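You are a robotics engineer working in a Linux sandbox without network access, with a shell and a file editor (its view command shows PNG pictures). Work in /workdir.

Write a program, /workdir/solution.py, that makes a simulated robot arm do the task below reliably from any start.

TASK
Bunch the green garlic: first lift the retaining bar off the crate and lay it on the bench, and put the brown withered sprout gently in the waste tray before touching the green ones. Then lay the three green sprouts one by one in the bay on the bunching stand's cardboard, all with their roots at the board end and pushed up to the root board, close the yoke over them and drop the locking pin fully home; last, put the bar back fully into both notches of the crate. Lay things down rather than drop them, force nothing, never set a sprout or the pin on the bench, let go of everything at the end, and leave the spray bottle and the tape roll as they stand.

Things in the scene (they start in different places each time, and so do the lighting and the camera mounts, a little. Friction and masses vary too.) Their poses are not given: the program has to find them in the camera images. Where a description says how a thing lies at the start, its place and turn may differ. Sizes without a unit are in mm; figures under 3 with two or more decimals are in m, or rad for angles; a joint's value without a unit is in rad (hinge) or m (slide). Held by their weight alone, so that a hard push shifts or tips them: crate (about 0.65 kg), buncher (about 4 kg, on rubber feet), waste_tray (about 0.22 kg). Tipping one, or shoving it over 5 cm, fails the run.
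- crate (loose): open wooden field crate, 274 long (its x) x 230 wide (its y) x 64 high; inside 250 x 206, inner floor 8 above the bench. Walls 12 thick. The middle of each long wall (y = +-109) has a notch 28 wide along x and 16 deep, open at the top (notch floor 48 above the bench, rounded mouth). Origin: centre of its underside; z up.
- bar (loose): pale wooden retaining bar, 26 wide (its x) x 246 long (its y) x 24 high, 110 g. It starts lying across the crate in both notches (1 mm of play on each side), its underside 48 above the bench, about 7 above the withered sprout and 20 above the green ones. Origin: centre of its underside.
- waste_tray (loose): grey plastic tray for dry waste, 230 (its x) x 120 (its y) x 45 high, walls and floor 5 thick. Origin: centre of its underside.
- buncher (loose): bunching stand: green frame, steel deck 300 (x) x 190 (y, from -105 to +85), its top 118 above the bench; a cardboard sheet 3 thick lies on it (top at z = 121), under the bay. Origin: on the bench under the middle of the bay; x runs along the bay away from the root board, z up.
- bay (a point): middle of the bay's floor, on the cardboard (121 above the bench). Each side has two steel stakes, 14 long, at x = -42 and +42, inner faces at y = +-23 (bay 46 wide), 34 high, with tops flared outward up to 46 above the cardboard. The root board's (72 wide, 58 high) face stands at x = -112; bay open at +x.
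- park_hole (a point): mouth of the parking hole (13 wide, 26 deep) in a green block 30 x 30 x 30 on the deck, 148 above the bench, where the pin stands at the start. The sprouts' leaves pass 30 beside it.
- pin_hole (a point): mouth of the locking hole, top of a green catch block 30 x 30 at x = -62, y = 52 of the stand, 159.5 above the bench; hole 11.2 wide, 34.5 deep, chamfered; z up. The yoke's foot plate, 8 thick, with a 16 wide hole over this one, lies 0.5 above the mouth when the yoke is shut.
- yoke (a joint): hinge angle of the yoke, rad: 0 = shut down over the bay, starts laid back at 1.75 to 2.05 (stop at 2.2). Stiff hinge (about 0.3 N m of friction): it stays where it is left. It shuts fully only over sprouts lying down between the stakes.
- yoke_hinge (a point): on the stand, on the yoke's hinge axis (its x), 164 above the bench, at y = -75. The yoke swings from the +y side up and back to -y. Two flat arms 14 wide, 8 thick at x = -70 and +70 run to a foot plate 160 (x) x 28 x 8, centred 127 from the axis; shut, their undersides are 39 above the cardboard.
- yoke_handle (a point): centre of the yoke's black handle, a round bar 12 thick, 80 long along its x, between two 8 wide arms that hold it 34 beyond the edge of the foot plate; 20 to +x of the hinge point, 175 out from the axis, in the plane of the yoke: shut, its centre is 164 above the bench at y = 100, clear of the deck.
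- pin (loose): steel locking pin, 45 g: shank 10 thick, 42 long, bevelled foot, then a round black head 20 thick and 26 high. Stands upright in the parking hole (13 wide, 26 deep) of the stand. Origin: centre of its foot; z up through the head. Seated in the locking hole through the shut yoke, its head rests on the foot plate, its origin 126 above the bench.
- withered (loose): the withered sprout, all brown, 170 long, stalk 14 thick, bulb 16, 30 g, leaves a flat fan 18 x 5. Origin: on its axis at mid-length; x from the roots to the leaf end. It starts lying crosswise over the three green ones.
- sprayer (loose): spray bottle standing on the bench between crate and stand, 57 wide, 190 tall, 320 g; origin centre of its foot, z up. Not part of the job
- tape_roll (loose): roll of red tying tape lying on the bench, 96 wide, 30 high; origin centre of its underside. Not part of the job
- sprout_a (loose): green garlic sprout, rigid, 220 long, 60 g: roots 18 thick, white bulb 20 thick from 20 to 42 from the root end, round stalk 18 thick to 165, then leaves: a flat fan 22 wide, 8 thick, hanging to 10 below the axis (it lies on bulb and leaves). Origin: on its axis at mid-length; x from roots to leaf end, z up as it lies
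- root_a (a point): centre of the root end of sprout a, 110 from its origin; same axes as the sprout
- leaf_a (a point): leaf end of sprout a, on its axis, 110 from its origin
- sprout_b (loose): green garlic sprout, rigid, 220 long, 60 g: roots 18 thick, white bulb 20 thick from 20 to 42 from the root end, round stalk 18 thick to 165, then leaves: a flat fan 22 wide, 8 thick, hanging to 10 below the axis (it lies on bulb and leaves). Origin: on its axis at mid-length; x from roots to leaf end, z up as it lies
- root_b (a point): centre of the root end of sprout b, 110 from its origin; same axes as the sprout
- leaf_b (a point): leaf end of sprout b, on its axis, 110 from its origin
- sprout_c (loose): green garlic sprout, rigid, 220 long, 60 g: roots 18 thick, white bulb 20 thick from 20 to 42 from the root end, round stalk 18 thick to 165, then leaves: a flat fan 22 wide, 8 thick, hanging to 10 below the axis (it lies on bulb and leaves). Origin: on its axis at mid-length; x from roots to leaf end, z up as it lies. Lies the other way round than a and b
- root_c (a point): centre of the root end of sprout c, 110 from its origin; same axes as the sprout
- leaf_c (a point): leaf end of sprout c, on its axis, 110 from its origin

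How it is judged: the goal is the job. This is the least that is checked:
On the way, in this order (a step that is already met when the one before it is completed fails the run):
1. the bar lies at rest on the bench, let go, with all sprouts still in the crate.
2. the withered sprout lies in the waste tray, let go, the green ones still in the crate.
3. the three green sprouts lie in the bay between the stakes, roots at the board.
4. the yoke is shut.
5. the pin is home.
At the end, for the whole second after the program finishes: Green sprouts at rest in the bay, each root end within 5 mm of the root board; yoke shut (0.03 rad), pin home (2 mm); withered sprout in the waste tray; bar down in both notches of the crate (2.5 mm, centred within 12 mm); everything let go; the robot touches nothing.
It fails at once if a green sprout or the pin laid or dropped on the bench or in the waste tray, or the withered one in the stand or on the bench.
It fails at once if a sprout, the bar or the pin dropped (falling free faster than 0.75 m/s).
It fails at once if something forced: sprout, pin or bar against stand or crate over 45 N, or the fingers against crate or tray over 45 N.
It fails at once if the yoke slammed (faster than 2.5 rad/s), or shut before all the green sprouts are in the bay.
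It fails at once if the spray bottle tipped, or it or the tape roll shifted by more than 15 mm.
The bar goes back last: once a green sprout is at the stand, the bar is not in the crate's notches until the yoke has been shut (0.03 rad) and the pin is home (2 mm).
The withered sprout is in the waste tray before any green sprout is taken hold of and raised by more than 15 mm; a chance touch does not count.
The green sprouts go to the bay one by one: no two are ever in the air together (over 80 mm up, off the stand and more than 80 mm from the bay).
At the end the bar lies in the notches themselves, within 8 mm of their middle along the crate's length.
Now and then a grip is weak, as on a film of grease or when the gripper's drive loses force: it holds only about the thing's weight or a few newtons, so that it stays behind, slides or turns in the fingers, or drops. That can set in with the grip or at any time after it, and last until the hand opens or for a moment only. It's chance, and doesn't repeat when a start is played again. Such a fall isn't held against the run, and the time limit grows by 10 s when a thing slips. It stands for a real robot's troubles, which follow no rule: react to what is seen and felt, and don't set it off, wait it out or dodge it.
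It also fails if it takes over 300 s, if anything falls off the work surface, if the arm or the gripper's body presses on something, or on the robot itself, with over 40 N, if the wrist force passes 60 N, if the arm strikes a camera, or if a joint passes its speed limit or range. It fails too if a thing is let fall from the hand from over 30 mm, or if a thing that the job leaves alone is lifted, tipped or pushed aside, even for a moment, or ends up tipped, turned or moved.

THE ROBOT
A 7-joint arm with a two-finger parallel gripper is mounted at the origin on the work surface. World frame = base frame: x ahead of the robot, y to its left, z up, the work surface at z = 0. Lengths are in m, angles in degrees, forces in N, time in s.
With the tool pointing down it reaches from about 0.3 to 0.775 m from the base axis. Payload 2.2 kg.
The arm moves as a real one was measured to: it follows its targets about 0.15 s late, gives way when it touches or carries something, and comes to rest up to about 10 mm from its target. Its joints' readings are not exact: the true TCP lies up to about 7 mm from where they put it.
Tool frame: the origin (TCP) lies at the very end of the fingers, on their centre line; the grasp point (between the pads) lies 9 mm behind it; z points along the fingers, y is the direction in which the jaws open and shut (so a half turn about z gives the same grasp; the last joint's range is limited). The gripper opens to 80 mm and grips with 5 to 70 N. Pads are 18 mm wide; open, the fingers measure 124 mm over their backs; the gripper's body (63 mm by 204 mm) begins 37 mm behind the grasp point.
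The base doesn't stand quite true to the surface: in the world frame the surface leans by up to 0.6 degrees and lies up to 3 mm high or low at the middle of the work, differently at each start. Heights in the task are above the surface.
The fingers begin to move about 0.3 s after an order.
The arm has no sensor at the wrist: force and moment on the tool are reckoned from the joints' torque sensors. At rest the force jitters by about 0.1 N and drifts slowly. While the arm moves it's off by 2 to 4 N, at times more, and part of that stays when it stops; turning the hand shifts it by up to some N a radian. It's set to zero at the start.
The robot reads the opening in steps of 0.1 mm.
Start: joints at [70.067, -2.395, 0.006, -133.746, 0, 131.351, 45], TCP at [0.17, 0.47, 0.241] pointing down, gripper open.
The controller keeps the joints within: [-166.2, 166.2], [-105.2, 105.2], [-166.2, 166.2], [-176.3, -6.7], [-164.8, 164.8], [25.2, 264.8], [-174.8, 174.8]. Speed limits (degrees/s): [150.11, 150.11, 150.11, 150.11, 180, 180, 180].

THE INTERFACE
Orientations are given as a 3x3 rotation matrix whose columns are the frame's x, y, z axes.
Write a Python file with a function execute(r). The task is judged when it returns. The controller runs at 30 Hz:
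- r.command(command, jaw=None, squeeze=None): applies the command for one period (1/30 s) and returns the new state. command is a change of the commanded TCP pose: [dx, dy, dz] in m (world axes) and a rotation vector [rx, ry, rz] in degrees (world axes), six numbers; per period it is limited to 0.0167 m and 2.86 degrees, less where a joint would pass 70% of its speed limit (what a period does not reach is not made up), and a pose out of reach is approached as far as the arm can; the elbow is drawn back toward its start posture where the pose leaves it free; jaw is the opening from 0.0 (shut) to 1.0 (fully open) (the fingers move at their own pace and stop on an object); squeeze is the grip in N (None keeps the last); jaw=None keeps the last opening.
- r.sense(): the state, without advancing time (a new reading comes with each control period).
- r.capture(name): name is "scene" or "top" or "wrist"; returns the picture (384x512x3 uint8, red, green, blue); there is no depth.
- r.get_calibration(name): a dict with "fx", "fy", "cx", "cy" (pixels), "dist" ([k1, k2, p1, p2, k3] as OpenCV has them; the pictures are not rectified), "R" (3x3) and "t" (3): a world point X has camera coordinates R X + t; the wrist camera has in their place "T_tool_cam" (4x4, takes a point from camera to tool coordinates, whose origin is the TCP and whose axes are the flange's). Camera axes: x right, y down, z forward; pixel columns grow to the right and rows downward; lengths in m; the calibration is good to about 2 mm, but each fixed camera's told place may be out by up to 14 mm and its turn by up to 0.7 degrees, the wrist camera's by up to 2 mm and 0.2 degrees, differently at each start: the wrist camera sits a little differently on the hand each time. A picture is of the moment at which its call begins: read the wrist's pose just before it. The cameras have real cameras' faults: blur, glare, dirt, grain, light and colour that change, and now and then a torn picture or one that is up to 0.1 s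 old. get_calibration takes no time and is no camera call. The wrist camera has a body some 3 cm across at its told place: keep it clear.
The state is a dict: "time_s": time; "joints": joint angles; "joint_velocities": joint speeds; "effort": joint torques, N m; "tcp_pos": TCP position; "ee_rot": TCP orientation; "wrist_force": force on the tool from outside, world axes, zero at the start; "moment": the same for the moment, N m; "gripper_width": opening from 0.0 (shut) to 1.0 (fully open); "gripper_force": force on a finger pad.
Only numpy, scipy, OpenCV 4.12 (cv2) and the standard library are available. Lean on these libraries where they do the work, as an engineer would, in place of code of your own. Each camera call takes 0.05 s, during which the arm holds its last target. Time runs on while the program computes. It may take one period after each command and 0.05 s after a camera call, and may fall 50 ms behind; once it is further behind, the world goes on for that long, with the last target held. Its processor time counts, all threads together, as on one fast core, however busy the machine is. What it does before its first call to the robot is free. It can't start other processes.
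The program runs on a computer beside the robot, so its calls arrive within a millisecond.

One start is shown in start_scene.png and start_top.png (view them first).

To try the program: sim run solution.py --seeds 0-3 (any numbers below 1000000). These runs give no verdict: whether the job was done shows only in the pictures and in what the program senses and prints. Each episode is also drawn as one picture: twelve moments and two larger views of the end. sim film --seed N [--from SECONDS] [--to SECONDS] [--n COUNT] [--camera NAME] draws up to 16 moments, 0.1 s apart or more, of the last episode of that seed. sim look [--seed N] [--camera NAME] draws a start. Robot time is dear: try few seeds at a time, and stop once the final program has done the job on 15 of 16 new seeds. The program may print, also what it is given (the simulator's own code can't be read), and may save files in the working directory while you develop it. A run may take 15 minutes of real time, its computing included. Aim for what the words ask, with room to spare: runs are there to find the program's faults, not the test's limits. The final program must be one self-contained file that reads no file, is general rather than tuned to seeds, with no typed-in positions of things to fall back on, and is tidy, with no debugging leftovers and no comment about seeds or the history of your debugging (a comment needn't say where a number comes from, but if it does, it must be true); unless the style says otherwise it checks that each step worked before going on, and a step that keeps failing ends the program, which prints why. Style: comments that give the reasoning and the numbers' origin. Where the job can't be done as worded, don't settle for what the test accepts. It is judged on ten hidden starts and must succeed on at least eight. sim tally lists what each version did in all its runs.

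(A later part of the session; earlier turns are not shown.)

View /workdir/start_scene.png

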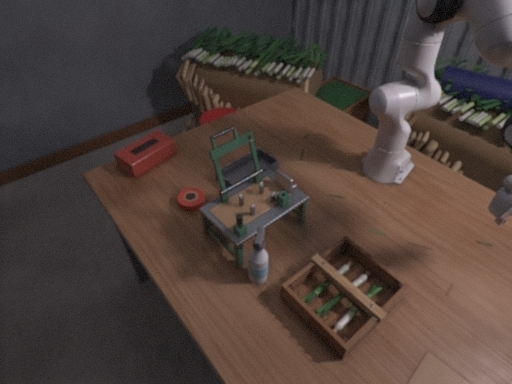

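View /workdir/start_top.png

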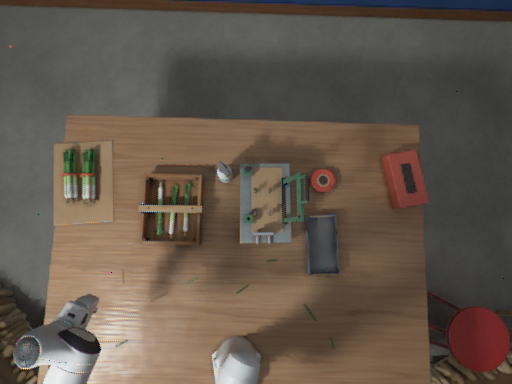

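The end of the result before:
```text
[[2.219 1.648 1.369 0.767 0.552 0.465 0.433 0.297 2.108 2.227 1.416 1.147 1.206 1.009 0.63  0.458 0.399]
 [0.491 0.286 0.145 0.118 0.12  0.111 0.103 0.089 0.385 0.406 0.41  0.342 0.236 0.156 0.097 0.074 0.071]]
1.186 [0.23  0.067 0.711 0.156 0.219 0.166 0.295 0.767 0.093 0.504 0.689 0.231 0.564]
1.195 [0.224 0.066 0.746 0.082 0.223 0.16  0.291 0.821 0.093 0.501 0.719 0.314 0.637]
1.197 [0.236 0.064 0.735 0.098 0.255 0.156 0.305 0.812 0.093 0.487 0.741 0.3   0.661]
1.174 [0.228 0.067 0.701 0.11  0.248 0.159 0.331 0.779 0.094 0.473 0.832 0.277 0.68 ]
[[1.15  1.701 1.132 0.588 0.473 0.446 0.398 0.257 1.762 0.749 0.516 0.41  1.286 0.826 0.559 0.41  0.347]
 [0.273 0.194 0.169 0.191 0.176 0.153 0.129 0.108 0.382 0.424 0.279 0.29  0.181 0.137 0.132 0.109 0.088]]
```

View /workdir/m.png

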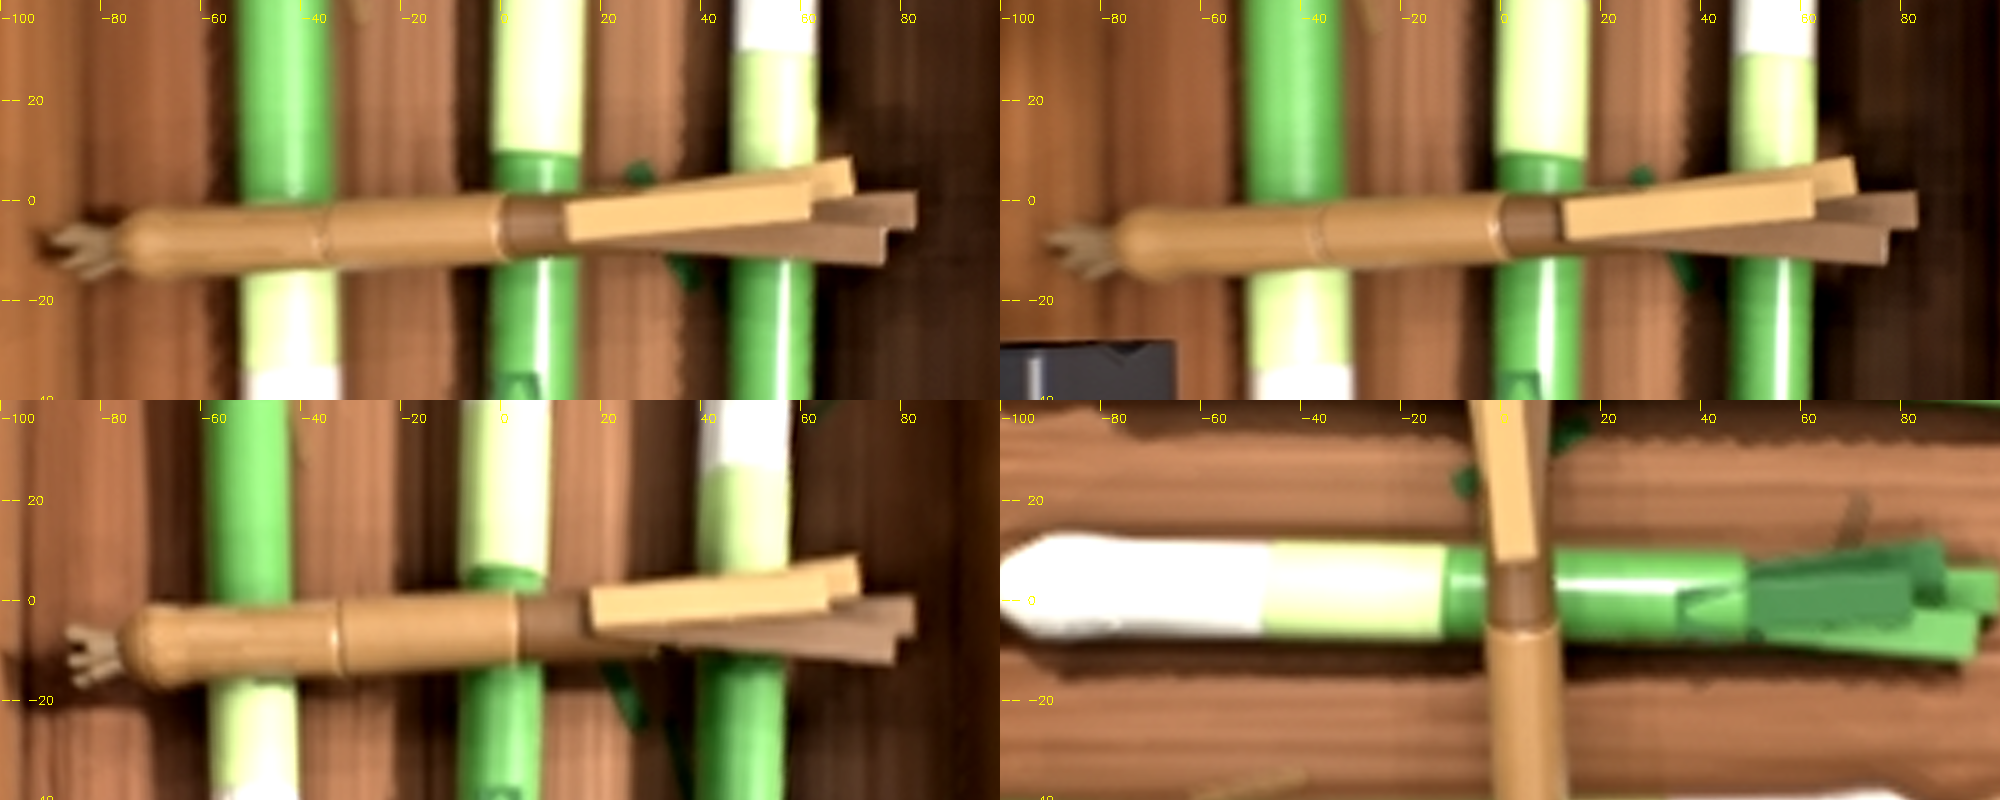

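```bash
cd /workdir; python3 - <<'E'
s=open('solution.py').read()
def rep(a,b):
    global s
    assert s.count(a)==1,(s.count(a),a); s=s.replace(a,b)
def between(a,b,new):
    global s
    i=s.index(a);j=s.index(b,i); s=s[:i]+new+s[j:]
between("    TOOL_SPRING =","    def __init__(self, robot):\n        self.robot = robot",'''    # Spring and damper per mm or degree, scaled so that jacobian() turns them into N m.
    TOOL_SPRING = np.r_[[np.degrees(750e-6)] * 3, [np.radians(15)] * 3]
    TOOL_DAMPER = np.r_[[np.degrees(37e-6)] * 3, [np.radians(2)] * 3]
    JOINT_SPRING = np.diag(np.radians([40, 30, 50, 25, 35, 25, 10]))
    JOINT_DAMPER = np.diag(np.radians([4, 6, 5, 5, 3, 2, 1]))
    # N m. Joints 1 and 3 are taken low: the elbow's drift keeps them from sticking.
    FRICTION = np.array([0.35, 1.2, 0.35, 0.9, 1.1, 0.8, 0.37])
    LAG = 5  # periods by which the arm follows its target

''')
rep("        self.opening, self.squeeze = 80.0, 20.0\n","        self.heading = np.zeros(7)  # the way each joint was last asked to turn, -1..1\n        self.opening, self.squeeze = 80.0, 20.0\n")
rep("        self.soft = None  # directions (rows) without feedback, since something is touched there\n","        self.soft = np.zeros((3, 3))  # projects onto the directions left without feedback\n")
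between("        J = jacobian(self.links)\n","        change = gap(moved",'''        J = jacobian(self.links)
        to_joints = np.linalg.pinv(J)
        give = J @ inv((J.T * self.TOOL_SPRING) @ J + self.JOINT_SPRING)  # offset per torque
        servoed = np.eye(6)
        servoed[:3, :3] -= self.soft

        # Ahead of any error: part of the damping and friction that the move will meet. Damping
        # worth 0.09 s is left in, being the part of the lag that is the same in all directions.
        pace = (gap(goal, self.goal) * 30) if not jump else np.zeros(6)
        rates = to_joints @ pace
        self.heading += (np.sign(rates) - self.heading) * 0.7 * np.minimum(np.abs(rates) / 1.7, 1)
        drag = J.T @ (self.TOOL_DAMPER * pace) + self.JOINT_DAMPER @ rates
        ahead = 0.7 * (give @ drag - 0.09 * pace) + give @ (0.25 * self.FRICTION * self.heading)

        # PID on the tool's error; joints that are off target also get a push sized by their
        # friction, which grows while they stick.
        error = servoed @ gap(self.trail[0], self.T)
        error_rate = gap(self.trail[1], self.trail[0]) * 30 - J @ self.speeds
        push = self.FRICTION * np.tanh(to_joints @ error / ([0.3] * 4 + [0.6] * 3))
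        stuck = np.exp(-((self.speeds / 0.45) ** 2))
        calm = 1 - 0.7 * min(1, max(norm(pace[:3]) / 100, norm(pace[3:]) / 15))
        self.trim += servoed @ (calm * error * ([0.16] * 3 + [0.08] * 3) + give @ (0.13 * stuck * push))
        self.trim = np.clip(self.trim, [-14] * 3 + [-4] * 3, [14] * 3 + [4] * 3)
        extra = ahead + self.trim + servoed @ (
            error * ([0.5] * 3 + [0.35] * 3) + error_rate * ([0.07] * 3 + [0] * 3) + give @ (0.4 * push))

''')
rep("(gap(goal, self.goal) * 30) if not jump else np.zeros(6)","gap(goal, self.goal) * 30")
rep("""        self.goal = self.goal @ inv(before) @ self.T
        self.trail.extend([self.goal] * self.LAG)
""","""        self.restart(self.goal @ inv(before) @ self.T)

    def restart(self, goal):
        self.goal = goal
        self.trail.extend([goal] * self.LAG)
""")
between("    def yield_to_contact(self):","    def jaws(self",'''    def touch(self, direction, distance, force=3.5, speed=22):
        """Creep until something pushes back, `distance` at most; returns whether it did.

        The force reading shifts when the joints start to move, so it is judged against its own
        level some 0.4 s before. The feedback stays off along the direction until firm() is called.
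        """
        origin, start, pushes, touched = self.goal, self.T[:3, 3], [], False
        if norm(self.soft @ direction) < 0.5:
            self.soft = self.soft + np.outer(direction, direction)
        for k in range(1, int((distance + 25) / speed * 30)):
            self.step(shifted(origin, direction * speed * k / 30))
            pushes.append(-self.force @ direction)
            level = np.median(pushes[:-8][-12:] or pushes[:3])
            touched = np.mean(pushes[-2:]) - level > force
            if touched or (self.T[:3, 3] - start) @ direction + 0.1 * speed > distance:
                break
        # The goal has run ahead of the tool. Taking back the lag, and at about 1 N per mm the
        # contact force, leaves the tool resting where it is.
        self.restart(shifted(self.goal, -direction * (0.15 * speed + force * touched + 1)))
        self.wait(0.2)
        return touched

    def firm(self):
        """Turn the feedback back on, from where the tool now is."""
        off = self.soft @ (self.goal[:3, 3] - self.T[:3, 3])
        self.trim[:3] += off
        self.soft = np.zeros((3, 3))
        self.restart(shifted(self.goal, -off))

''')
rep("                self.yield_to_contact()\n","                self.trim[:] = 0\n                self.restart(self.T)\n")
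rep("""WITHERED = Shape(3).rod((-45, 0, 0), (45, 0, 0), 7).solid((-85, 85), (-4, 4), (-4, 4))
""","")
rep("def fingertip_shape():",'''def withered_shape():
    """Measured: the stalk runs from x = -72 to 30, where the leaves start to fan out."""
    s = Shape(3).rod((-66, 0, 0), (30, 0, 0), 6.7).solid((-85, 85), (-4, 4), (-4, 4))
    for side in (-1, 1):
        s.line((32, side * 7, 0), (72, side * 10, 0))
        s.line((-75, side * 2, 0), (-71, side * 6, 0))
    s.spacing = 1.5
    return s.line((5, -4, 6.5), (5, 4, 6.5)).line((80, -9, 0), (84, 4, 0))


def fingertip_shape():''')
rep("BOTTLE, SPROUT, FINGERTIPS = bottle_shape(), sprout_shape(), fingertip_shape()\n",'''SPROUT, WITHERED = sprout_shape(), withered_shape()
BOTTLE, FINGERTIPS = bottle_shape(), fingertip_shape()
# The bottle's round body as an obstacle: an octagon of four boxes.
BOTTLE_BODY = sum((Shape().solid((-28.5, 28.5), (-11.8, 11.8), (0, 122)).placed(at(yaw=yaw))
                   for yaw in range(0, 180, 45)), Shape())
''')
rep("def overview(view):",'''def withered_tints(view):
    """It is as brown as the wood, but shows by what it covers."""
    axis = patch(range(-70, 71, 7), (-4, 4), 4)
    return [(np.maximum(view.green, view.grey), axis, -0.5), (view.pale, axis, 0.15)]


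def overview(view):''')
rep("        return min(by_edges, by_corners.min())","        by_bench = (corners[..., 2] - radii[:, None])[:len(parts) - len(extra)].min()\n        return min(by_edges, by_corners.min(), by_bench)")
i=s.index("# ------------------------------------------------------------------------------------------\n# The job")
head,old=s[:i],s[i:]
survey=old[old.index("    # ---- the survey"):old.index("    # ---- the bar")]
open('dev/survey.txt','w').write(survey);open('dev/head.txt','w').write(head)
E
cat > dev/job.py <<'E'
# ------------------------------------------------------------------------------------------
# The job
# ------------------------------------------------------------------------------------------

GOOD = 0.2  # fit quality from which a thing counts as seen; true fits give 0.35 to 0.8
LOCAL = (4, 4, 2, 0.25, 0.25, 0.6)  # slack when a thing that has been found is seen again
# How far behind the fingertips a sprout's axis is held. Any deeper, and the hand's body meets
# the crate's walls, or a fingertip the floor or the sprout's neighbour in the bay.
DEPTH = 5.5
AT_BOARD = -2  # x, on the stand, of a sprout whose root end is at the board


class Job:
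    def __init__(self, robot):
        self.robot, self.arm = robot, Arm(robot)
        self.lens = robot.get_calibration("wrist")
        told = np.array(self.lens["T_tool_cam"])
        self.mount = pose(1000 * told[:3, 3], told[:3, :3])
        self.top = self.stand = self.crate = self.tray = self.bottle = self.bar = None
        self.yoke = 110.0  # its angle; the middle of the starting range until it has been seen
        self.pin = PARKED  # on the stand; None while it is in the hand
        self.laid = []  # poses, on the stand, of the sprouts in the bay
        self.load = None  # (shape, pose in tool axes) of the thing in the hand
        self.left_at = None  # where the thing in work last left the hand
        self.way_out = []  # the poses by which the hand came into a narrow place

    # ---- looking

    def picture(self, camera):
        """The median of three pictures, which drops a torn or late one and some noise."""
        a, b, c = (self.robot.capture(camera) for _ in range(3))
        return np.maximum(np.minimum(a, b), np.minimum(np.maximum(a, b), c))

    def look(self, within=1.5, patience=0.9):
        self.arm.settle(within, patience)
        before = self.arm.joints
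        view = View(self.picture("wrist"), self.lens, np.eye(4))
        self.arm.read(self.robot.sense())
        view.joints, view.opening = (before + self.arm.joints) / 2, self.arm.width
        return self.aim(view)

    def aim(self, view):
        """Give a wrist view its pose, by the present calibration."""
        view.tool = frames(view.joints + self.arm.zero)[7]
        view.T, view.boxes = view.tool @ self.mount, fingers(view.opening).placed(view.tool).boxes
        return view

    def yoke_pose(self, angle=None):
        return self.stand @ HINGE @ spin((self.yoke if angle is None else angle) * X)

    def boxes(self, but=(), padding=None):
        """The boxes of everything that stands about, some of them grown by a padding."""
        things = [("stand", STAND, self.stand), ("yoke", YOKE, self.yoke_pose()),
                  ("crate", CRATE, self.crate), ("tray", TRAY, self.tray), ("bar", BAR, self.bar),
                  ("bottle", BOTTLE + BOTTLE_BODY, self.bottle),
                  ("pin", PIN, None if self.pin is None else self.stand @ self.pin)]
        things += [("sprouts", SPROUT, self.stand @ T) for T in self.laid]
        return [(B, half + (padding or {}).get(name, 0)) for name, shape, T in things
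                if T is not None and name not in but for B, half in shape.placed(T).boxes]

    def held_boxes(self):
        return [] if self.load is None else self.load[0].placed(self.load[1]).boxes

    def in_the_way(self, view, *but):
        return self.boxes(but) + [(view.tool @ B, half) for B, half in self.held_boxes()]

    def see_stand(self, view):
        """Fit the stand afresh: what is measured close by shares the arm's errors there."""
        shape, parts = STAND, ["stand"]
        if self.yoke == 0:
            shape, parts = STAND + YOKE.placed(HINGE), ["stand", "yoke"]
        found = fit([view], shape, self.stand, LOCAL, (7, 5, 3, 2, 2), self.in_the_way(view, *parts))
        if found.quality < GOOD:
            raise Retry("the stand is not where it was")
        self.stand = found.T

    def see_crate(self, view):
        others = self.in_the_way(view, "crate")
        start = search(view, CRATE, self.crate, (12, 12), 1.5, range(-3, 4), others=others)[0][1]
        found = fit([view], CRATE, start, LOCAL, others=others)
        if found.quality < GOOD:
            raise Retry("the crate is not where it was")
        self.crate = found.T

    def see_yoke(self, views, angles):
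        found = best_fit(views, YOKE, [self.yoke_pose(a) for a in angles], (0.5, 0.5, 0.5, 2, 0, 0),
                         reaches=(6, 4, 2), others=STAND.placed(self.stand).boxes)
        if found.quality < GOOD:
            raise Retry("the yoke cannot be made out")
        self.yoke = turn_of((inv(self.stand) @ found.T)[:3, :3])[0]
        return found.T

    # ---- moving about

    def room(self, *but, also=()):
        """The obstacles; the bottle and the yoke, which the least touch moves, get a margin."""
        return Room(self.boxes(but, {"bottle": 7, "yoke": 4}) + list(also), self.mount[:3, 3])

    def lookout(self, frame, x, y, z, yaw=0.0):
        """A pose to look from; far out, the hand leans towards the base to get there."""
        T = frame @ hand(x, y, z, yaw)
        inward = np.cross(unit(T[:3, 3] * [1, 1, 0]), Z)
        for lean in range(0, 36, 5):
            leant = moved(T, np.r_[0, 0, 0, lean * inward])
            if posture(shifted(leant, 20 * unit(T[:3, 3]))) is not None:
                return leant
        raise Failed("a place to look from is out of reach")

    def travel(self, *goals):
        """Go through the goals, on each leg straight if that is clear and else over the top."""
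        room = self.room()
        extra = fingers(max(self.arm.width, self.arm.opening)).boxes + self.held_boxes()
        path = [self.arm.goal]
        for goal in goals:
            a, b = path[-1], goal
            routes = [[a, b]]
            for z in range(int(min(a[2, 3], b[2, 3])) + 30, 470, 35):
                over = [shifted(T, (z - T[2, 3]) * Z) for T in (a, b) if z > T[2, 3] + 10]
                routes.append([a, *over, b])
            # At full speed the tool strays up to about 10 from its path.
            wanted = min(15, room.clearance(a, extra) - 1, room.clearance(b, extra) - 1)
            if room.clearance(b, extra) < -3:
                raise Failed("there is no room where the arm has to go")
            path += choose(routes, lambda route, most: room.along(route, extra, min(most, wanted)),
                           wanted, min(wanted, 0), "move the arm")[1:]
        self.arm.move(*path[1:])

    def enter(self, *path, speed=120):
        """Go into a narrow place, noting the way."""
        self.way_out += [self.arm.goal, *path]
        self.arm.move(*path, speed=speed)

    def leave(self, rise):
        """Straight up, then back out along the part of the way in that lies higher."""
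        self.arm.firm()
        first = shifted(self.arm.goal, rise * Z)
        path = [first] + [T for T in self.way_out[::-1] if T[2, 3] > first[2, 3] + 5]
        self.way_out = []
        self.arm.move(first, speed=90)
        if path[1:]:
            self.arm.move(*path[1:], speed=220)

    def take(self, shape, T, size, squeeze):
        """Close on the thing at T. The jaws centre it and square it up."""
        self.arm.grip(size, squeeze)
        held = inv(self.arm.T) @ T
        held[1, 3] = 0
        if shape in (SPROUT, WITHERED):
            square = np.degrees(np.cross(held[:3, 0], unit(held[:3, 0] * [1, 0, 1])))
        elif shape is BAR:
            square = np.degrees(np.cross(held[:3, 0], Y * np.sign(held[1, 0])))
        else:
            square = np.degrees(np.cross(held[:3, 2], unit(held[:3, 2] * [1, 0, 1])))
        self.load = shape, pose(held[:3, 3], turn(square) @ held[:3, :3])

    def let_go(self, opening):
        self.left_at = self.arm.T @ self.load[1]
        self.arm.jaws(opening)
        self.load = None

    def attempt(self, what, step, tries=4):
        for _ in range(tries):
            try:
                step()
                print(f"{self.arm.time:5.1f} s  done: {what}")
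                return
            except Retry as why:
                print(f"{self.arm.time:5.1f} s  trouble, trying to {what}: {why}")
                self.back_off()
        raise Failed(f"could not {what} in {tries} tries")

    def back_off(self):
        """After trouble: give up a grip that has failed, and get clear."""
        if self.arm.gripped is None:
            if self.load is not None:
                self.left_at, self.load = self.arm.T @ self.load[1], None
            self.arm.jaws(max(self.arm.width + 6, 26))
        self.leave(25)

#SURVEY
    # ---- the bar

    def take_bar(self):
        """Grip the bar in its middle, 14 deep: well above the withered sprout under it."""
        self.arm.opening = 46
        self.travel(self.bar @ hand(0, 0, 130, 90))
        found = fit([self.look()], BAR, self.bar, (3, 4, 2, 0.3, 0.3, 1), (7, 5, 3, 2, 2),
                    self.boxes(["bar"]))
        if found.quality < GOOD:
            raise Retry("the bar is not where it was")
        self.bar = found.T
        self.arm.move(self.bar @ hand(0, 0, 10, 90), speed=170)
        self.arm.settle()
        self.take(BAR, self.bar, 26, 35)
        self.bar = None
        self.leave(45)

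    def bar_off(self):
        if self.load is None:
            self.take_bar()
        room, held = self.room(), self.load[1]
        extra = fingers(46).boxes + self.held_boxes()
        spots = sorted(product(range(-290, -160, 20), range(0, 241, 30)), key=norm)

        def free(spot, _):
            T = self.crate @ at(*spot)
            under = self.top.project(apply(T, patch((-30, 0, 30), range(-140, 141, 20), 0)))
            bare = sample(np.maximum(self.top.grey, self.top.green), under).mean() < 0.5
            if norm(T[:2, 3]) < 360:
                return -100
            return room.clearance(T @ inv(held), extra) - 20 * (not bare)

        spot = self.crate @ at(*choose(spots, free, 25, 3, "lay the bar down"))
        self.travel(shifted(spot, 90 * Z) @ inv(held))
        self.arm.move(shifted(spot, 12 * Z) @ inv(held), speed=200)
        if not self.arm.touch(-Z, 22):
            raise Retry("the bar did not meet the bench")
        self.let_go(46)
        self.bar = self.left_at
        self.leave(40)

    def bar_back(self):
        if self.load is None:
            self.take_bar()
        held = self.load[1]
        self.travel(self.crate @ at(z=150) @ inv(held))
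        self.see_crate(self.look())
        self.arm.move(self.crate @ at(z=71) @ inv(held), speed=150)
        self.arm.settle(0.5)
        # The rounded mouths guide the bar; it takes some force to slide the crate into line.
        self.arm.touch(-Z, 27, force=8)
        if (inv(self.crate) @ self.arm.T @ held)[2, 3] > 53:
            raise Retry("the bar came down beside a notch")
        self.let_go(46)
        self.bar = self.left_at
        self.leave(30)
        self.travel(self.crate @ hand(0, 20, 220, 90))
        view = self.look()
        self.see_crate(view)
        found = fit([view], BAR, self.crate @ NOTCHES, (2, 5, 5, 2, 0.5, 1), others=self.boxes(["bar"]))
        self.bar = found.T
        ends = apply(inv(self.crate) @ found.T, [(0, -109, 0), (0, 109, 0)])
        print("bar", ends.ravel())
        if found.quality < GOOD or ends[:, 2].max() > 53 or abs(ends[:, 1].mean()) > 6:
            raise Retry("the bar is not down in both notches")

    # ---- picking up sprouts

    def pick(self, shape, T, size, offsets, others=()):
        """Grip the sprout at T on its stalk, at the first of the offsets along it that has room.

        In the crate the hand's body would land on a wall. Leaning lifts it over the near one;
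        for a sprout in the middle it also stands a little aside, and the jaws draw the sprout over.
        """
        room = self.room(also=others)
        level = upright(T) @ spin(-slope_of(T) * Y)
        options = sorted(product(offsets, (0, 6, -6, 9, -9, 12, -12), (0, 7, -7, 14, -14), (0, 12, -12)),
                         key=lambda o: 8 * offsets.index(o[0]) + abs(o[1]) + 0.6 * abs(o[2]) + 3 * abs(o[3]))

        def grasp(offset, lean, aside, twist):
            return level @ hand(offset, aside, 0, twist, lean, depth=DEPTH), size + 2 * abs(aside) + 14

        def clearance(option, most):
            goal, opening = grasp(*option)
            return room.along([shifted(goal, 60 * Z), goal], fingers(opening).placed(at(z=-4)).boxes, most)

        goal, self.arm.opening = grasp(*choose(options[:220], clearance, 3, -3, "grip a sprout"))
        self.travel(shifted(goal, 60 * Z))
        self.arm.move(shifted(goal, 17 * Z), speed=150)
        self.arm.settle(0.9, 1.0)
        self.arm.touch(-Z, self.arm.T[2, 3] - goal[2, 3], speed=25)
        if self.arm.T[2, 3] - goal[2, 3] > DEPTH - 1.5:
            raise Retry("the hand was stopped short of the sprout")
        self.take(shape, T, size, 30)
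        self.leave(75)

    def check_load(self, view):
        """See whether the sprout has slid or turned in the fingers."""
        shape, held = self.load
        pivot = pose((0, 0, held[2, 3]))
        starts = [view.tool @ pivot @ spin(a * Y) @ inv(pivot) @ held for a in (0, -10, 10, -22, 22)]
        fits = [fit([view], shape, T, (2, 0.5, 2, 0, 6, 0.5), (8, 5, 3, 2)) for T in starts]
        found = max(fits, key=lambda f: f.quality + 0.1 * (f is fits[0]))
        print("load", gap(inv(view.tool) @ found.T, held), round(found.quality, 2))

    # ---- the withered sprout

    def near_side(self, T, z):
        """The point of the way from crate to tray, round the stand's near end, that is level with T."""
        return hand(*(345 * unit(T[:2, 3])), z)

    def withered_out(self):
        self.travel(self.crate @ hand(0, 10, 160, 90))
        view = self.look()
        self.see_crate(view)
        yaws = [*range(-104, -75, 2), *range(76, 105, 2)]
        score, start = search(view, WITHERED, self.crate @ at(z=34), (30, 18), 1, yaws, withered_tints(view))[0]
        found = fit([view], WITHERED, start, (2, 2, 0.5, 0, 0.5, 2), (4, 3, 2))
        print("withered", score, found.quality, gap(inv(self.crate) @ found.T, np.eye(4)))
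        if found.quality < GOOD:
            raise Retry("the withered sprout is not to be seen")
        T = found.T if posture(found.T @ hand()) is not None and yaw_of(found.T) > 0 else found.T @ at(yaw=180)
        self.pick(WITHERED, T, 14, [0])
        self.check_load(self.look(9, 0.1))
        held = self.load[1]

        # The yoke may hang out over the tray, at the height of the wrist. Then the sprout goes
        # to the tray's near end and far side, and the hand leans away from the stand.
        room = Room(self.boxes(["tray"], {"yoke": 10, "stand": 10}) + TRAY.placed(self.tray).boxes, self.mount[:3, 3])
        extra = fingers(22).boxes
        options = sorted(product((0, -12), (0, -12, -24), (0, -5, -10), (0, 10, -10)),
                         key=lambda o: abs(o[0]) + abs(o[1]) + 3 * abs(o[2]) + 2 * abs(o[3]))

        def way_in(x, y, lean, yaw):
            down = self.tray @ at(x, y, 13, yaw) @ hand(lean=lean) @ at(*-held[:3, 3])
            above = shifted(down, 55 * Z)
            return [shifted(above, self.stand[:3, :3] @ [-30, -50, 30]), above, down]

        path = way_in(*choose(options, lambda o, most: room.along(way_in(*o), extra, most), 2, -9, "reach the tray"))
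        self.travel(self.near_side(self.crate, 215), self.near_side(self.tray, 215), path[0])
        self.enter(path[1], shifted(path[2], 12 * Z))
        self.arm.touch(-Z, 18, force=3)
        self.let_go(22)
        self.leave(45)
        self.travel(self.lookout(self.tray, 0, -50, 200))
        view = self.look()
        yaws = [*range(-30, 31, 3), *range(150, 211, 3)]
        score, start = search(view, WITHERED, self.tray @ at(z=12), (30, 45), 1.5, yaws, withered_tints(view))[0]
        found = fit([view], WITHERED, start, (2, 2, 2, 0, 2, 2), (4, 3, 2), self.boxes())
        print("in tray", score, found.quality, gap(inv(self.tray) @ found.T, np.eye(4)))
        if found.quality < GOOD or score < 0.15:
            raise Failed("the withered sprout is not in the tray")

    # ---- the green sprouts

    def sprouts_in_crate(self, most):
        self.travel(self.crate @ hand(30, 20, 215))
        view = self.look()
        self.see_crate(view)
        yaws = [*range(-20, 21, 2), *range(160, 201, 2)]
        found = []
        for score, start in search(view, SPROUT, self.crate @ at(z=18), (24, 92), 2, yaws, sprout_tints(view), count=most):
            seen = fit([view], SPROUT, start, (2, 2, 0.4, 0, 0.3, 2), (4, 3, 2), self.boxes())
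            print("sprout", round(score, 2), round(seen.quality, 2), gap(inv(self.crate) @ seen.T, np.eye(4)))
            if score > 0.45 and seen.quality > GOOD:
                found.append(seen.T)
        return found

    def way_into_bay(self, lean, offset, depth=DEPTH):
        """Tool poses, on the stand, that bring the next sprout to just above its place.

        Two lie side by side (46 wide less two stalks leaves each 14 off the middle at most) and
        the third on top. The hand comes down on the side away from the yoke, and the first
        sprout moves over only once the hand is below the yoke's foot plate.
        """
        if not self.laid:
            steps = (18, 240), (4, 178), (2, 141), (-12.5, 139), (-12.5, 131)
        elif len(self.laid) == 1:
            steps = (18, 240), (11, 178), (12, 145), (12, 135)
        else:
            y = (self.laid[0][1, 3] + self.laid[1][1, 3]) / 2
            steps = (18, 240), (y + 3, 185), (y, 155), (y, 145)
        return [hand(AT_BOARD + 8 + offset, y, z, lean=lean, depth=depth) for y, z in steps]

    def plan_bay(self, offsets):
        """The hand's lean in the bay, and its offset along the sprout.

        Leaning away from the yoke clears it, and for the second sprout lifts the inner finger
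        over the first one. The bottle may stand in the way of that.
        """
        leans = ((11, 14, 8, 17, 5), (18, 14, 10, 6, 2), (5, 8, 2, 11, 14))[len(self.laid)]
        options = sorted(product(leans, offsets), key=lambda o: leans.index(o[0]) + abs(o[1]) / 8)
        room = self.room("sprouts")

        def clearance(option, most):
            path = [self.stand @ T for T in self.way_into_bay(*option)]
            path.append(shifted(path[-1], -9 * self.stand[:3, 0]))
            return room.along(path, fingers(24).placed(at(z=-8)).boxes, most)

        return choose(options, clearance, 3, -4, "lay a sprout in the bay")

    def next_sprout(self):
        if self.load is None:
            found = self.sprouts_in_crate(3 - len(self.laid))
            if len(found) < 3 - len(self.laid):
                raise Failed("a sprout is missing")
            # The outer ones first: the middle one needs room beside it.
            found.sort(key=lambda T: -abs((inv(self.crate) @ T)[1, 3]))
            # The fingers have to fit between the stakes, 35 to each side of the middle.
            best = self.plan_bay((0, -10, 8, -20))[1]
            offsets = sorted((0, -10, 8, -20), key=lambda offset: abs(offset - best))
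            self.pick(SPROUT, found[0], 18, offsets, [b for T in found[1:] for b in SPROUT.placed(T).boxes])
            self.check_load(self.look(9, 0.1))
        self.lay_sprout()
        self.check_bay()

    def lay_sprout(self):
        held = self.load[1]
        lean, offset = self.plan_bay([-held[0, 3]])
        path = self.way_into_bay(lean, offset, -held[2, 3])
        # It is turned while over the crate, and carried round the near side of the bottle.
        bottle = (inv(self.stand) @ self.bottle)[:3, 3]
        way = [hand(*self.arm.goal[:2, 3], 235, yaw_of(self.stand))]
        if bottle[0] < 160 and bottle[1] > 60:
            way += [self.stand @ hand(bottle[0] - 160, y, 235, lean=lean) for y in (bottle[1] + 30, bottle[1] - 50)]
        self.travel(*way, self.stand @ path[0])
        view = self.look()
        self.check_load(view)
        self.see_stand(view)
        self.enter(*(self.stand @ T for T in path[1:-1]))
        self.arm.settle(0.9, 0.8)
        self.arm.touch(-self.stand[:3, 0], 13, force=3, speed=18)
        self.arm.firm()
        self.arm.touch(-Z, path[-2][2, 3] - path[-1][2, 3] + 7, force=3, speed=18)
        self.let_go(24)
        self.leave(14)

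    def check_bay(self):
        self.travel(self.lookout(self.stand, 25, 35, 300))
        view = self.look()
        self.see_stand(view)
        expected = inv(self.stand) @ self.left_at
        z = 131 if len(self.laid) < 2 else 144
        others = self.boxes(["sprouts"])
        score, start = search(view, SPROUT, self.stand @ at(6, expected[1, 3], z), (14, 7), 1, range(-4, 5), sprout_tints(view), others)[0]
        found = fit([view], SPROUT, start, (2, 2, 1, 0, 1, 2), (4, 3, 2), others)
        T = inv(self.stand) @ found.T
        print("bay", round(score, 2), round(found.quality, 2), gap(T, np.eye(4)), "left", expected[:3, 3])
        self.laid.append(T)

    # ---- yoke and pin

    def shut_yoke(self):
        """Hold the handle lightly, so that it can turn in the fingers, and walk it round its arc."""

        def on_handle(angle, above=0.0):
            handle = apply(HINGE @ spin(angle * X), (20, 175, 0))
            # Leaning back keeps the hand's far end well above the bottle when the yoke is down.
            return self.stand @ at(z=above) @ hand(*handle, lean=-7, pitch=-8 * (angle > 0) * min(angle / 90, 1), depth=8)

        self.arm.opening = 36
        self.travel(on_handle(self.yoke, 45))
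        view = self.look()
        self.see_yoke([view], self.yoke + np.arange(-4, 5, 2))
        self.arm.move(on_handle(self.yoke), speed=120)
        self.arm.settle(1.0, 1.0)
        self.arm.grip(12, 12)
        self.arm.firm()
        start, steps = self.yoke, int(self.yoke / 28 * 30) + 15  # 42 degrees/s at most; 143 slams
        for k in range(1, steps + 1):
            self.yoke = start + (4 - start) * ease(k / steps)
            self.arm.step(on_handle(self.yoke))
            if norm(self.arm.force) > 22:
                raise Retry("the yoke does not follow")
        self.arm.settle(2, 0.4)
        self.arm.touch(-Z, 28, force=5)
        self.arm.jaws(22)
        self.leave(35)
        self.travel(self.lookout(self.stand, 40, 70, 290))
        view = self.look()
        self.see_stand(view)
        self.see_yoke([view], range(0, 13, 2))
        print("yoke", self.yoke)
        if self.yoke > 1.2:  # 1.7 is allowed
            raise Retry(f"the yoke is still {self.yoke:.1f} degrees open")
        self.yoke = 0

    def drop_pin(self):
        if self.load is None:
            self.arm.opening = 40
            self.travel(self.stand @ self.pin @ hand(0, 0, 105))
            view = self.look()
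            self.see_stand(view)
            found = fit([view], PIN, self.stand @ PARKED, (1.5, 1.5, 0.3, 1, 1, 0), (6, 4, 3, 2), self.boxes(["pin"]))
            print("pin", found.quality, gap(inv(self.stand) @ found.T, PARKED))
            if found.quality < GOOD:
                raise Failed("the pin is not in its parking hole")
            self.arm.move(self.stand @ hand(*apply(inv(self.stand) @ found.T, (0, 0, 58)), depth=9), speed=120)
            self.arm.settle(0.5)
            self.take(PIN, found.T, 20, 35)
            self.pin = None
            self.leave(60)
        held = self.load[1]
        self.arm.move(self.stand @ at(*HOME[:2, 3], 180) @ inv(held), speed=250)
        view = self.look(0.8, 1.4)
        self.see_stand(view)
        found = fit([view], PIN, view.tool @ held, (1, 1, 1, 0.5, 2, 0), (8, 5, 3, 2))
        print("pin in hand", found.quality, gap(inv(view.tool) @ found.T, held))
        # The chamfers catch about 2 mm; if the pin stops on the block, try round about.
        for aside in [np.zeros(3), *circle(2, 0, 4), *circle(3, 0, 6)]:
            self.arm.firm()
            self.arm.move(self.stand @ at(*(HOME[:3, 3] + aside)[:2], 165) @ inv(held), speed=80)
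            self.arm.settle(0.45)
            self.arm.touch(-Z, 13, force=8, speed=18)
            foot = (inv(self.stand) @ self.arm.T @ held)[:3, 3]
            print("foot", foot)
            if foot[2] < 155:
                break
        else:
            raise Retry("the pin does not find the hole")
        self.arm.soft = np.eye(3)  # from here on the hole leads
        self.arm.touch(-Z, foot[2] - 126 + 4, force=8)
        print("foot", (inv(self.stand) @ self.arm.T @ held)[:3, 3])
        self.let_go(34)
        self.pin = HOME
        self.leave(35)
        self.travel(self.stand @ hand(-35, 70, 250))
        view = self.look()
        self.see_stand(view)
        found = best_fit([view], PIN, [self.stand @ HOME @ at(z=z) for z in (0, 3, 6, 12, 20, 33)], (0.5, 0.5, 3, 0.5, 0.5, 0), others=self.boxes(["pin"]))
        print("pin home", found.quality, gap(inv(self.stand) @ found.T, HOME))

    def run(self):
        self.survey()
        self.attempt("lay the bar on the bench", self.bar_off)
        self.attempt("put the withered sprout in the tray", self.withered_out)
        for which in ("first", "second", "third"):
            self.attempt(f"lay the {which} green sprout in the bay", self.next_sprout)
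        self.attempt("shut the yoke", self.shut_yoke)
        self.attempt("put the pin home", self.drop_pin)
        self.attempt("put the bar back", self.bar_back)


def execute(r):
    try:
        Job(r).run()
    except Failed as why:
        print(f"Stopped: {why}")
E
python3 - <<'E'
open('/workdir/solution.py','w').write(open('/workdir/dev/head.txt').read()+open('/workdir/dev/job.py').read().replace('#SURVEY\n',open('/workdir/dev/survey.txt').read()))
E
cat > dev/plan.py <<'E'
# offline: run the planners on the 60 layouts
from show import *
import solution as S,time
L=pickle.load(open('/workdir/dev/d/layouts.pkl','rb'));R=pickle.load(open('/workdir/dev/d/r_62333.pkl','rb'))['job']
L.append([R[k] for k in('stand','crate','tray','bottle')])
log=[];_ch=S.choose
def ch(options,clearance,wanted,least,what):
    seen=[]
    def c(o,m):v=clearance(o,m);seen.append(v);return v
    try:o=_ch(options,c,wanted,least,what)
    except Failed: log.append(f'FAIL {what} {max(seen):.0f}');return options[0]
    if what!='move the arm' or max(seen)<min(wanted,8):log.append(f'{what[-4:]}{o if isinstance(o,tuple) else ""}:{max(seen):.0f}')
    return o
S.choose=ch
for n,(st,cr,tr,bo) in enumerate(L):
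    j=Job.__new__(Job);j.stand,j.crate,j.tray,j.bottle=st,cr,tr,bo;j.bar=None;j.pin=PARKED;j.laid=[];j.load=None;j.mount=R['mount'];log.clear();t=time.time()
    j.yoke=117.5
    room = Room(j.boxes(["tray"], {"yoke": 10, "stand": 10}) + TRAY.placed(tr).boxes, j.mount[:3, 3])
    options = sorted(product((0, -12), (0, -12, -24), (0, -5, -10), (0, 10, -10)),key=lambda o: abs(o[0]) + abs(o[1]) + 3 * abs(o[2]) + 2 * abs(o[3]))
    def way_in(x, y, lean, yaw):
        down = tr @ at(x, y, 13, yaw) @ hand(lean=lean,depth=DEPTH);above = shifted(down, 55 * Z)
        return [shifted(above, st[:3, :3] @ [-30, -50, 30]), above, down]
    ch(options, lambda o, most: room.along(way_in(*o), fingers(22).boxes, most), 2, -9, "reach the tray")
    j.yoke=100.3
    for y in(-13,12,0):
        j.plan_bay((0,-10,8,-20));j.laid.append(at(-2,y,131))
    print(n+100,gap(inv(st)@tr,np.eye(4))[[0,1,5]],(inv(st)@bo)[:2,3],'%.1f'%(time.time()-t),*log)
E
python3 dev/plan.py
```

```text
100 [-168.8 -218.6  -12. ] [154.9 230.1] 0.9 tray(0, -12, 0, 0):9  bay(17, 0):-2  bay(18, 0):4  bay(14, 0):5
101 [  34.3 -368.7    9. ] [160.3 141.1] 1.0 tray(0, 0, -5, 0):3  bay(17, 0):-2  bay(18, 0):4  bay(14, 0):5
102 [ -75. -275.   -3.] [ 97.5 162.5] 1.6 tray(-12, -24, -10, -10):-5  bay(17, 0):-2  bay(18, 0):4  bay(14, 0):5
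103 [-161.2 -194.2    3. ] [125.7 167.8] 1.8 tray(-12, -12, -5, 10):2  bay(17, 0):-2  bay(18, 0):4  bay(14, 0):5
104 [-148.3 -323.2    3. ] [ 24.9 146.5] 1.3 tray(0, 0, 0, 0):9  bay(17, 0):-2  bay(6, 0):5  bay(14, 0):5
105 [-113.7 -259.4    3. ] [184.2 170.6] 1.4 tray(-12, -24, -10, -10):-5  bay(17, 0):-2  bay(18, 0):4  bay(14, 0):5
106 [-151.7 -258.3   -6. ] [120.5 184.1] 0.9 tray(0, 0, 0, 0):9  bay(17, 0):-2  bay(18, 0):4  bay(14, 0):5
107 [-137.4 -302.3  -12. ] [165.4 138.5] 0.8 tray(0, 0, 0, 0):3  bay(17, 0):-2  bay(18, 0):4  bay(14, 0):5
108 [-146.  -241.1   -6. ] [117.  156.1] 0.9 tray(-12, 0, 0, 0):9  bay(17, 0):-2  bay(18, 0):4  bay(14, 0):5
109 [ -96.9 -225.2    0. ] [150.7 152.3] 1.2 FAIL reach the tray -31  bay(17, 0):-2  bay(18, 0):4  bay(14, 0):6
110 [-188.6 -255.5   -9. ] [105.3 147.2] 0.9 tray(0, 0, 0, 0):9  bay(17, 0):-2  bay(18, 0):4  bay(14, 0):5
111 [-236.9 -185.2   -3. ] [ 98.5 174.2] 1.1 tray(0, 0, 0, 0):9  bay(17, 0):-2  bay(18, 0):4  bay(14, 0):5
112 [-115. -270.    9.] [102.5 182.5] 1.4 tray(-12, -12, -10, -10):-0  bay(17, 0):-2  bay(18, 0):4  bay(14, 0):5
113 [ -52.9 -328.2    9. ] [240.3  95.2] 1.0 tray(0, 0, -5, 0):3  bay(17, 0):-2  bay(18, 0):4  bay(14, 0):5
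114 [ -60. -255.   -9.] [ 95. 210.] 1.5 FAIL reach the tray -28  bay(17, 0):-2  bay(18, 0):4  bay(14, 0):5
115 [-120. -265.   -3.] [140.  187.5] 1.0 tray(-12, 0, 0, 0):9  bay(17, 0):-2  bay(18, 0):4  bay(14, 0):5
116 [-142.1 -227.9   -6. ] [161.3 211.8] 1.4 tray(-12, 0, 0, 10):-2  bay(17, 0):-2  bay(18, 0):4  bay(14, 0):5
117 [-120. -240.    0.] [142.5 195. ] 1.3 FAIL reach the tray -12  bay(17, 0):-2  bay(18, 0):4  bay(14, 0):5
118 [-132.4 -207.3   -0. ] [146.3 243.5] 1.3 tray(-12, -12, 0, 0):1  bay(17, 0):-2  bay(18, 0):4  bay(14, 0):5
119 [ -96.9 -226.4   15. ] [ 76.8 201.6] 1.2 FAIL reach the tray -12  bay(17, 0):-2  bay(18, 0):4  bay(14, 0):5
120 [   5. -270.    0.] [292.5  85. ] 1.6 FAIL reach the tray -34  bay(17, 0):-2  bay(18, 0):4  bay(14, 0):5
121 [ -65. -275.    6.] [232.5  80. ] 1.5 tray(-12, -24, -10, -10):-5  bay(17, 0):-2  bay(18, 0):4  bay(14, 0):6
122 [ -46.  -267.8    6. ] [ 59.3 158.3] 1.7 FAIL reach the tray -10  bay(17, 0):-2  bay(14, 0):4  bay(14, 0):5
123 [ -61.  -268.6   -0. ] [121.8 159.1] 1.5 tray(-12, -24, -10, -10):-7  bay(17, 0):-2  bay(18, 0):4  bay(14, 0):5
124 [ -36.5 -218.4   -6. ] [168.  196.5] 1.4 FAIL reach the tray -45  bay(17, 0):-2  bay(18, 0):4  bay(14, 0):5
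125 [ -42.9 -312.2   -3. ] [240.8 138.1] 1.5 tray(-12, -12, -10, -10):-1  bay(17, 0):-2  bay(18, 0):4  bay(14, 0):6
126 [ -60.1 -285.3  -12. ] [177.3 132.2] 1.6 tray(-12, -24, -10, -10):-5  bay(17, 0):-2  bay(18, 0):4  bay(14, 0):6
127 [-110.7 -239.7   -6. ] [185.5 138.9] 1.1 FAIL reach the tray -24  bay(17, 0):-2  bay(18, 0):4  bay(14, 0):6
128 [ -81.9 -252.8   -6. ] [162.4 133.8] 1.2 FAIL reach the tray -24  bay(17, 0):-2  bay(18, 0):4  bay(14, 0):5
129 [   4.1 -270.2   12. ] [188.1 185.1] 1.5 FAIL reach the tray -35  bay(17, 0):-2  bay(18, 0):4  bay(14, 0):5
130 [-120. -260.    6.] [112.5 185. ] 1.5 tray(-12, -24, -10, -10):-5  bay(17, 0):-2  bay(18, 0):4  bay(14, 0):5
131 [ -62.  -227.1    3. ] [159.6 179.4] 1.5 FAIL reach the tray -36  bay(17, 0):-2  bay(18, 0):4  bay(14, 0):5
132 [-111.4 -255.7    3. ] [118.3 155.9] 1.5 FAIL reach the tray -12  bay(17, 0):-2  bay(18, 0):4  bay(14, 0):5
133 [ -58.9 -243.8   -3. ] [197.1 125.7] 1.5 FAIL reach the tray -32  bay(17, 0):-2  bay(18, 0):4  bay(14, 0):6
134 [ -66.2 -307.    -3. ] [187.7 142.9] 1.4 tray(-12, -12, -10, 0):1  bay(17, 0):-2  bay(18, 0):4  bay(14, 0):5
135 [-115. -260.   -6.] [120. 170.] 1.3 tray(-12, -24, 0, 0):-4  bay(17, 0):-2  bay(18, 0):4  bay(14, 0):5
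136 [ -84.7 -294.8   -3. ] [162.2 153.7] 1.6 tray(-12, -12, -10, 0):1  bay(17, 0):-2  bay(18, 0):4  bay(14, 0):5
137 [-145. -345.    9.] [ 87.5 145. ] 1.1 tray(0, 0, 0, 0):9  bay(17, 0):-2  bay(18, 0):4  bay(14, 0):5
138 [ -90.9 -331.3    0. ] [120.1 148.4] 0.9 tray(0, 0, 0, 0):9  bay(17, 0):-2  bay(18, 0):4  bay(14, 0):5
139 [ -71.  -269.1   -0. ] [ 66.9 156.2] 1.7 tray(-12, -24, -10, -10):-8  bay(17, 0):-2  bay(14, 0):4  bay(14, 0):5
140 [ -83.9 -309.8    6. ] [107.8 140.8] 1.1 tray(-12, -12, 0, 0):5  bay(17, 0):-2  bay(18, 0):4  bay(14, 0):5
141 [ -20.  -286.4    3. ] [113.2 181.2] 1.6 FAIL reach the tray -10  bay(17, 0):-2  bay(18, 0):4  bay(14, 0):5
142 [-107.  -250.9    9. ] [140.6 182.6] 1.2 tray(-12, 0, 0, 0):-3  bay(17, 0):-2  bay(18, 0):4  bay(14, 0):5
143 [ -60.5 -278.5    9. ] [146.  175.4] 1.4 tray(-12, -24, -10, -10):-5  bay(17, 0):-2  bay(18, 0):4  bay(14, 0):5
144 [-146.8 -200.8   -3. ] [ 75.6 193.2] 1.3 tray(-12, -12, -5, 0):-1  bay(17, 0):-2  bay(18, 0):4  bay(14, 0):5
145 [ -64.3 -229.5   -6. ] [189.5 176.2] 1.4 FAIL reach the tray -34  bay(17, 0):-2  bay(18, 0):4  bay(14, 0):6
146 [-114.1 -224.3   -6. ] [203.3 116.9] 1.1 FAIL reach the tray -13  bay(17, 0):-2  bay(18, 0):4  bay(14, 0):5
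147 [-103.9 -270.6  -12. ] [127.4 160.1] 1.6 tray(-12, -24, -10, -10):-5  bay(17, 0):-2  bay(18, 0):4  bay(14, 0):5
148 [  -2.2 -362.2    9. ] [150.8 144. ] 1.0 tray(0, 0, 0, 0):8  bay(17, 0):-2  bay(18, 0):4  bay(14, 0):6
149 [-119.5 -274.1   -6. ] [116.6 171.6] 1.0 tray(-12, 0, 0, 0):6  bay(17, 0):-2  bay(18, 0):4  bay(14, 0):5
150 [  36.6 -252.6   12. ] [212.9   7.3] 1.6 FAIL reach the tray -36  bay(17, 0):-2  bay(18, 0):4  bay(14, 0):5
151 [ -12.3 -217.5    6. ] [165.4 195.9] 1.4 FAIL reach the tray -51  bay(17, 0):-2  bay(18, 0):4  bay(14, 0):5
152 [-127.9 -212.8  -12. ] [149.  150.2] 1.3 tray(-12, -24, 0, 0):-3  bay(17, 0):-2  bay(18, 0):4  bay(14, 0):5
153 [ -96.9 -225.2   -9. ] [124.1 171.2] 1.4 tray(-12, 0, 0, 0):-6  bay(17, 0):-2  bay(18, 0):4  bay(14, 0):5
154 [ -64.9 -234.5   -3. ] [215.6 186. ] 1.5 FAIL reach the tray -34  bay(17, 0):-2  bay(18, 0):4  bay(14, 0):5
155 [ -26.1 -266.7    3. ] [167.7 144. ] 1.5 FAIL reach the tray -12  bay(17, 0):-2  bay(18, 0):4  bay(14, 0):5
156 [ -94.1 -210.2    9. ] [ 91.2 217.6] 1.3 FAIL reach the tray -16  bay(17, 0):-2  bay(18, 0):4  bay(14, 0):5
157 [ -80. -250.    3.] [107.5 145. ] 1.3 FAIL reach the tray -19  bay(17, 0):-2  bay(18, 0):4  bay(14, 0):5
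158 [-111.4 -214.5   -3. ] [187.9 192.9] 1.1 FAIL reach the tray -18  bay(17, 0):-2  bay(18, 0):4  bay(14, 0):5
159 [-110. -245.    0.] [117.5 202.5] 1.1 tray(-12, 0, 0, -10):-6  bay(17, 0):-2  bay(18, 0):4  bay(14, 0):5
160 [ -70.2 -194.8    4.9] [ 56.1 185.8] 1.3 FAIL reach the tray -24  bay(17, 0):-2  bay(18, 0):4  bay(14, 0):5
```

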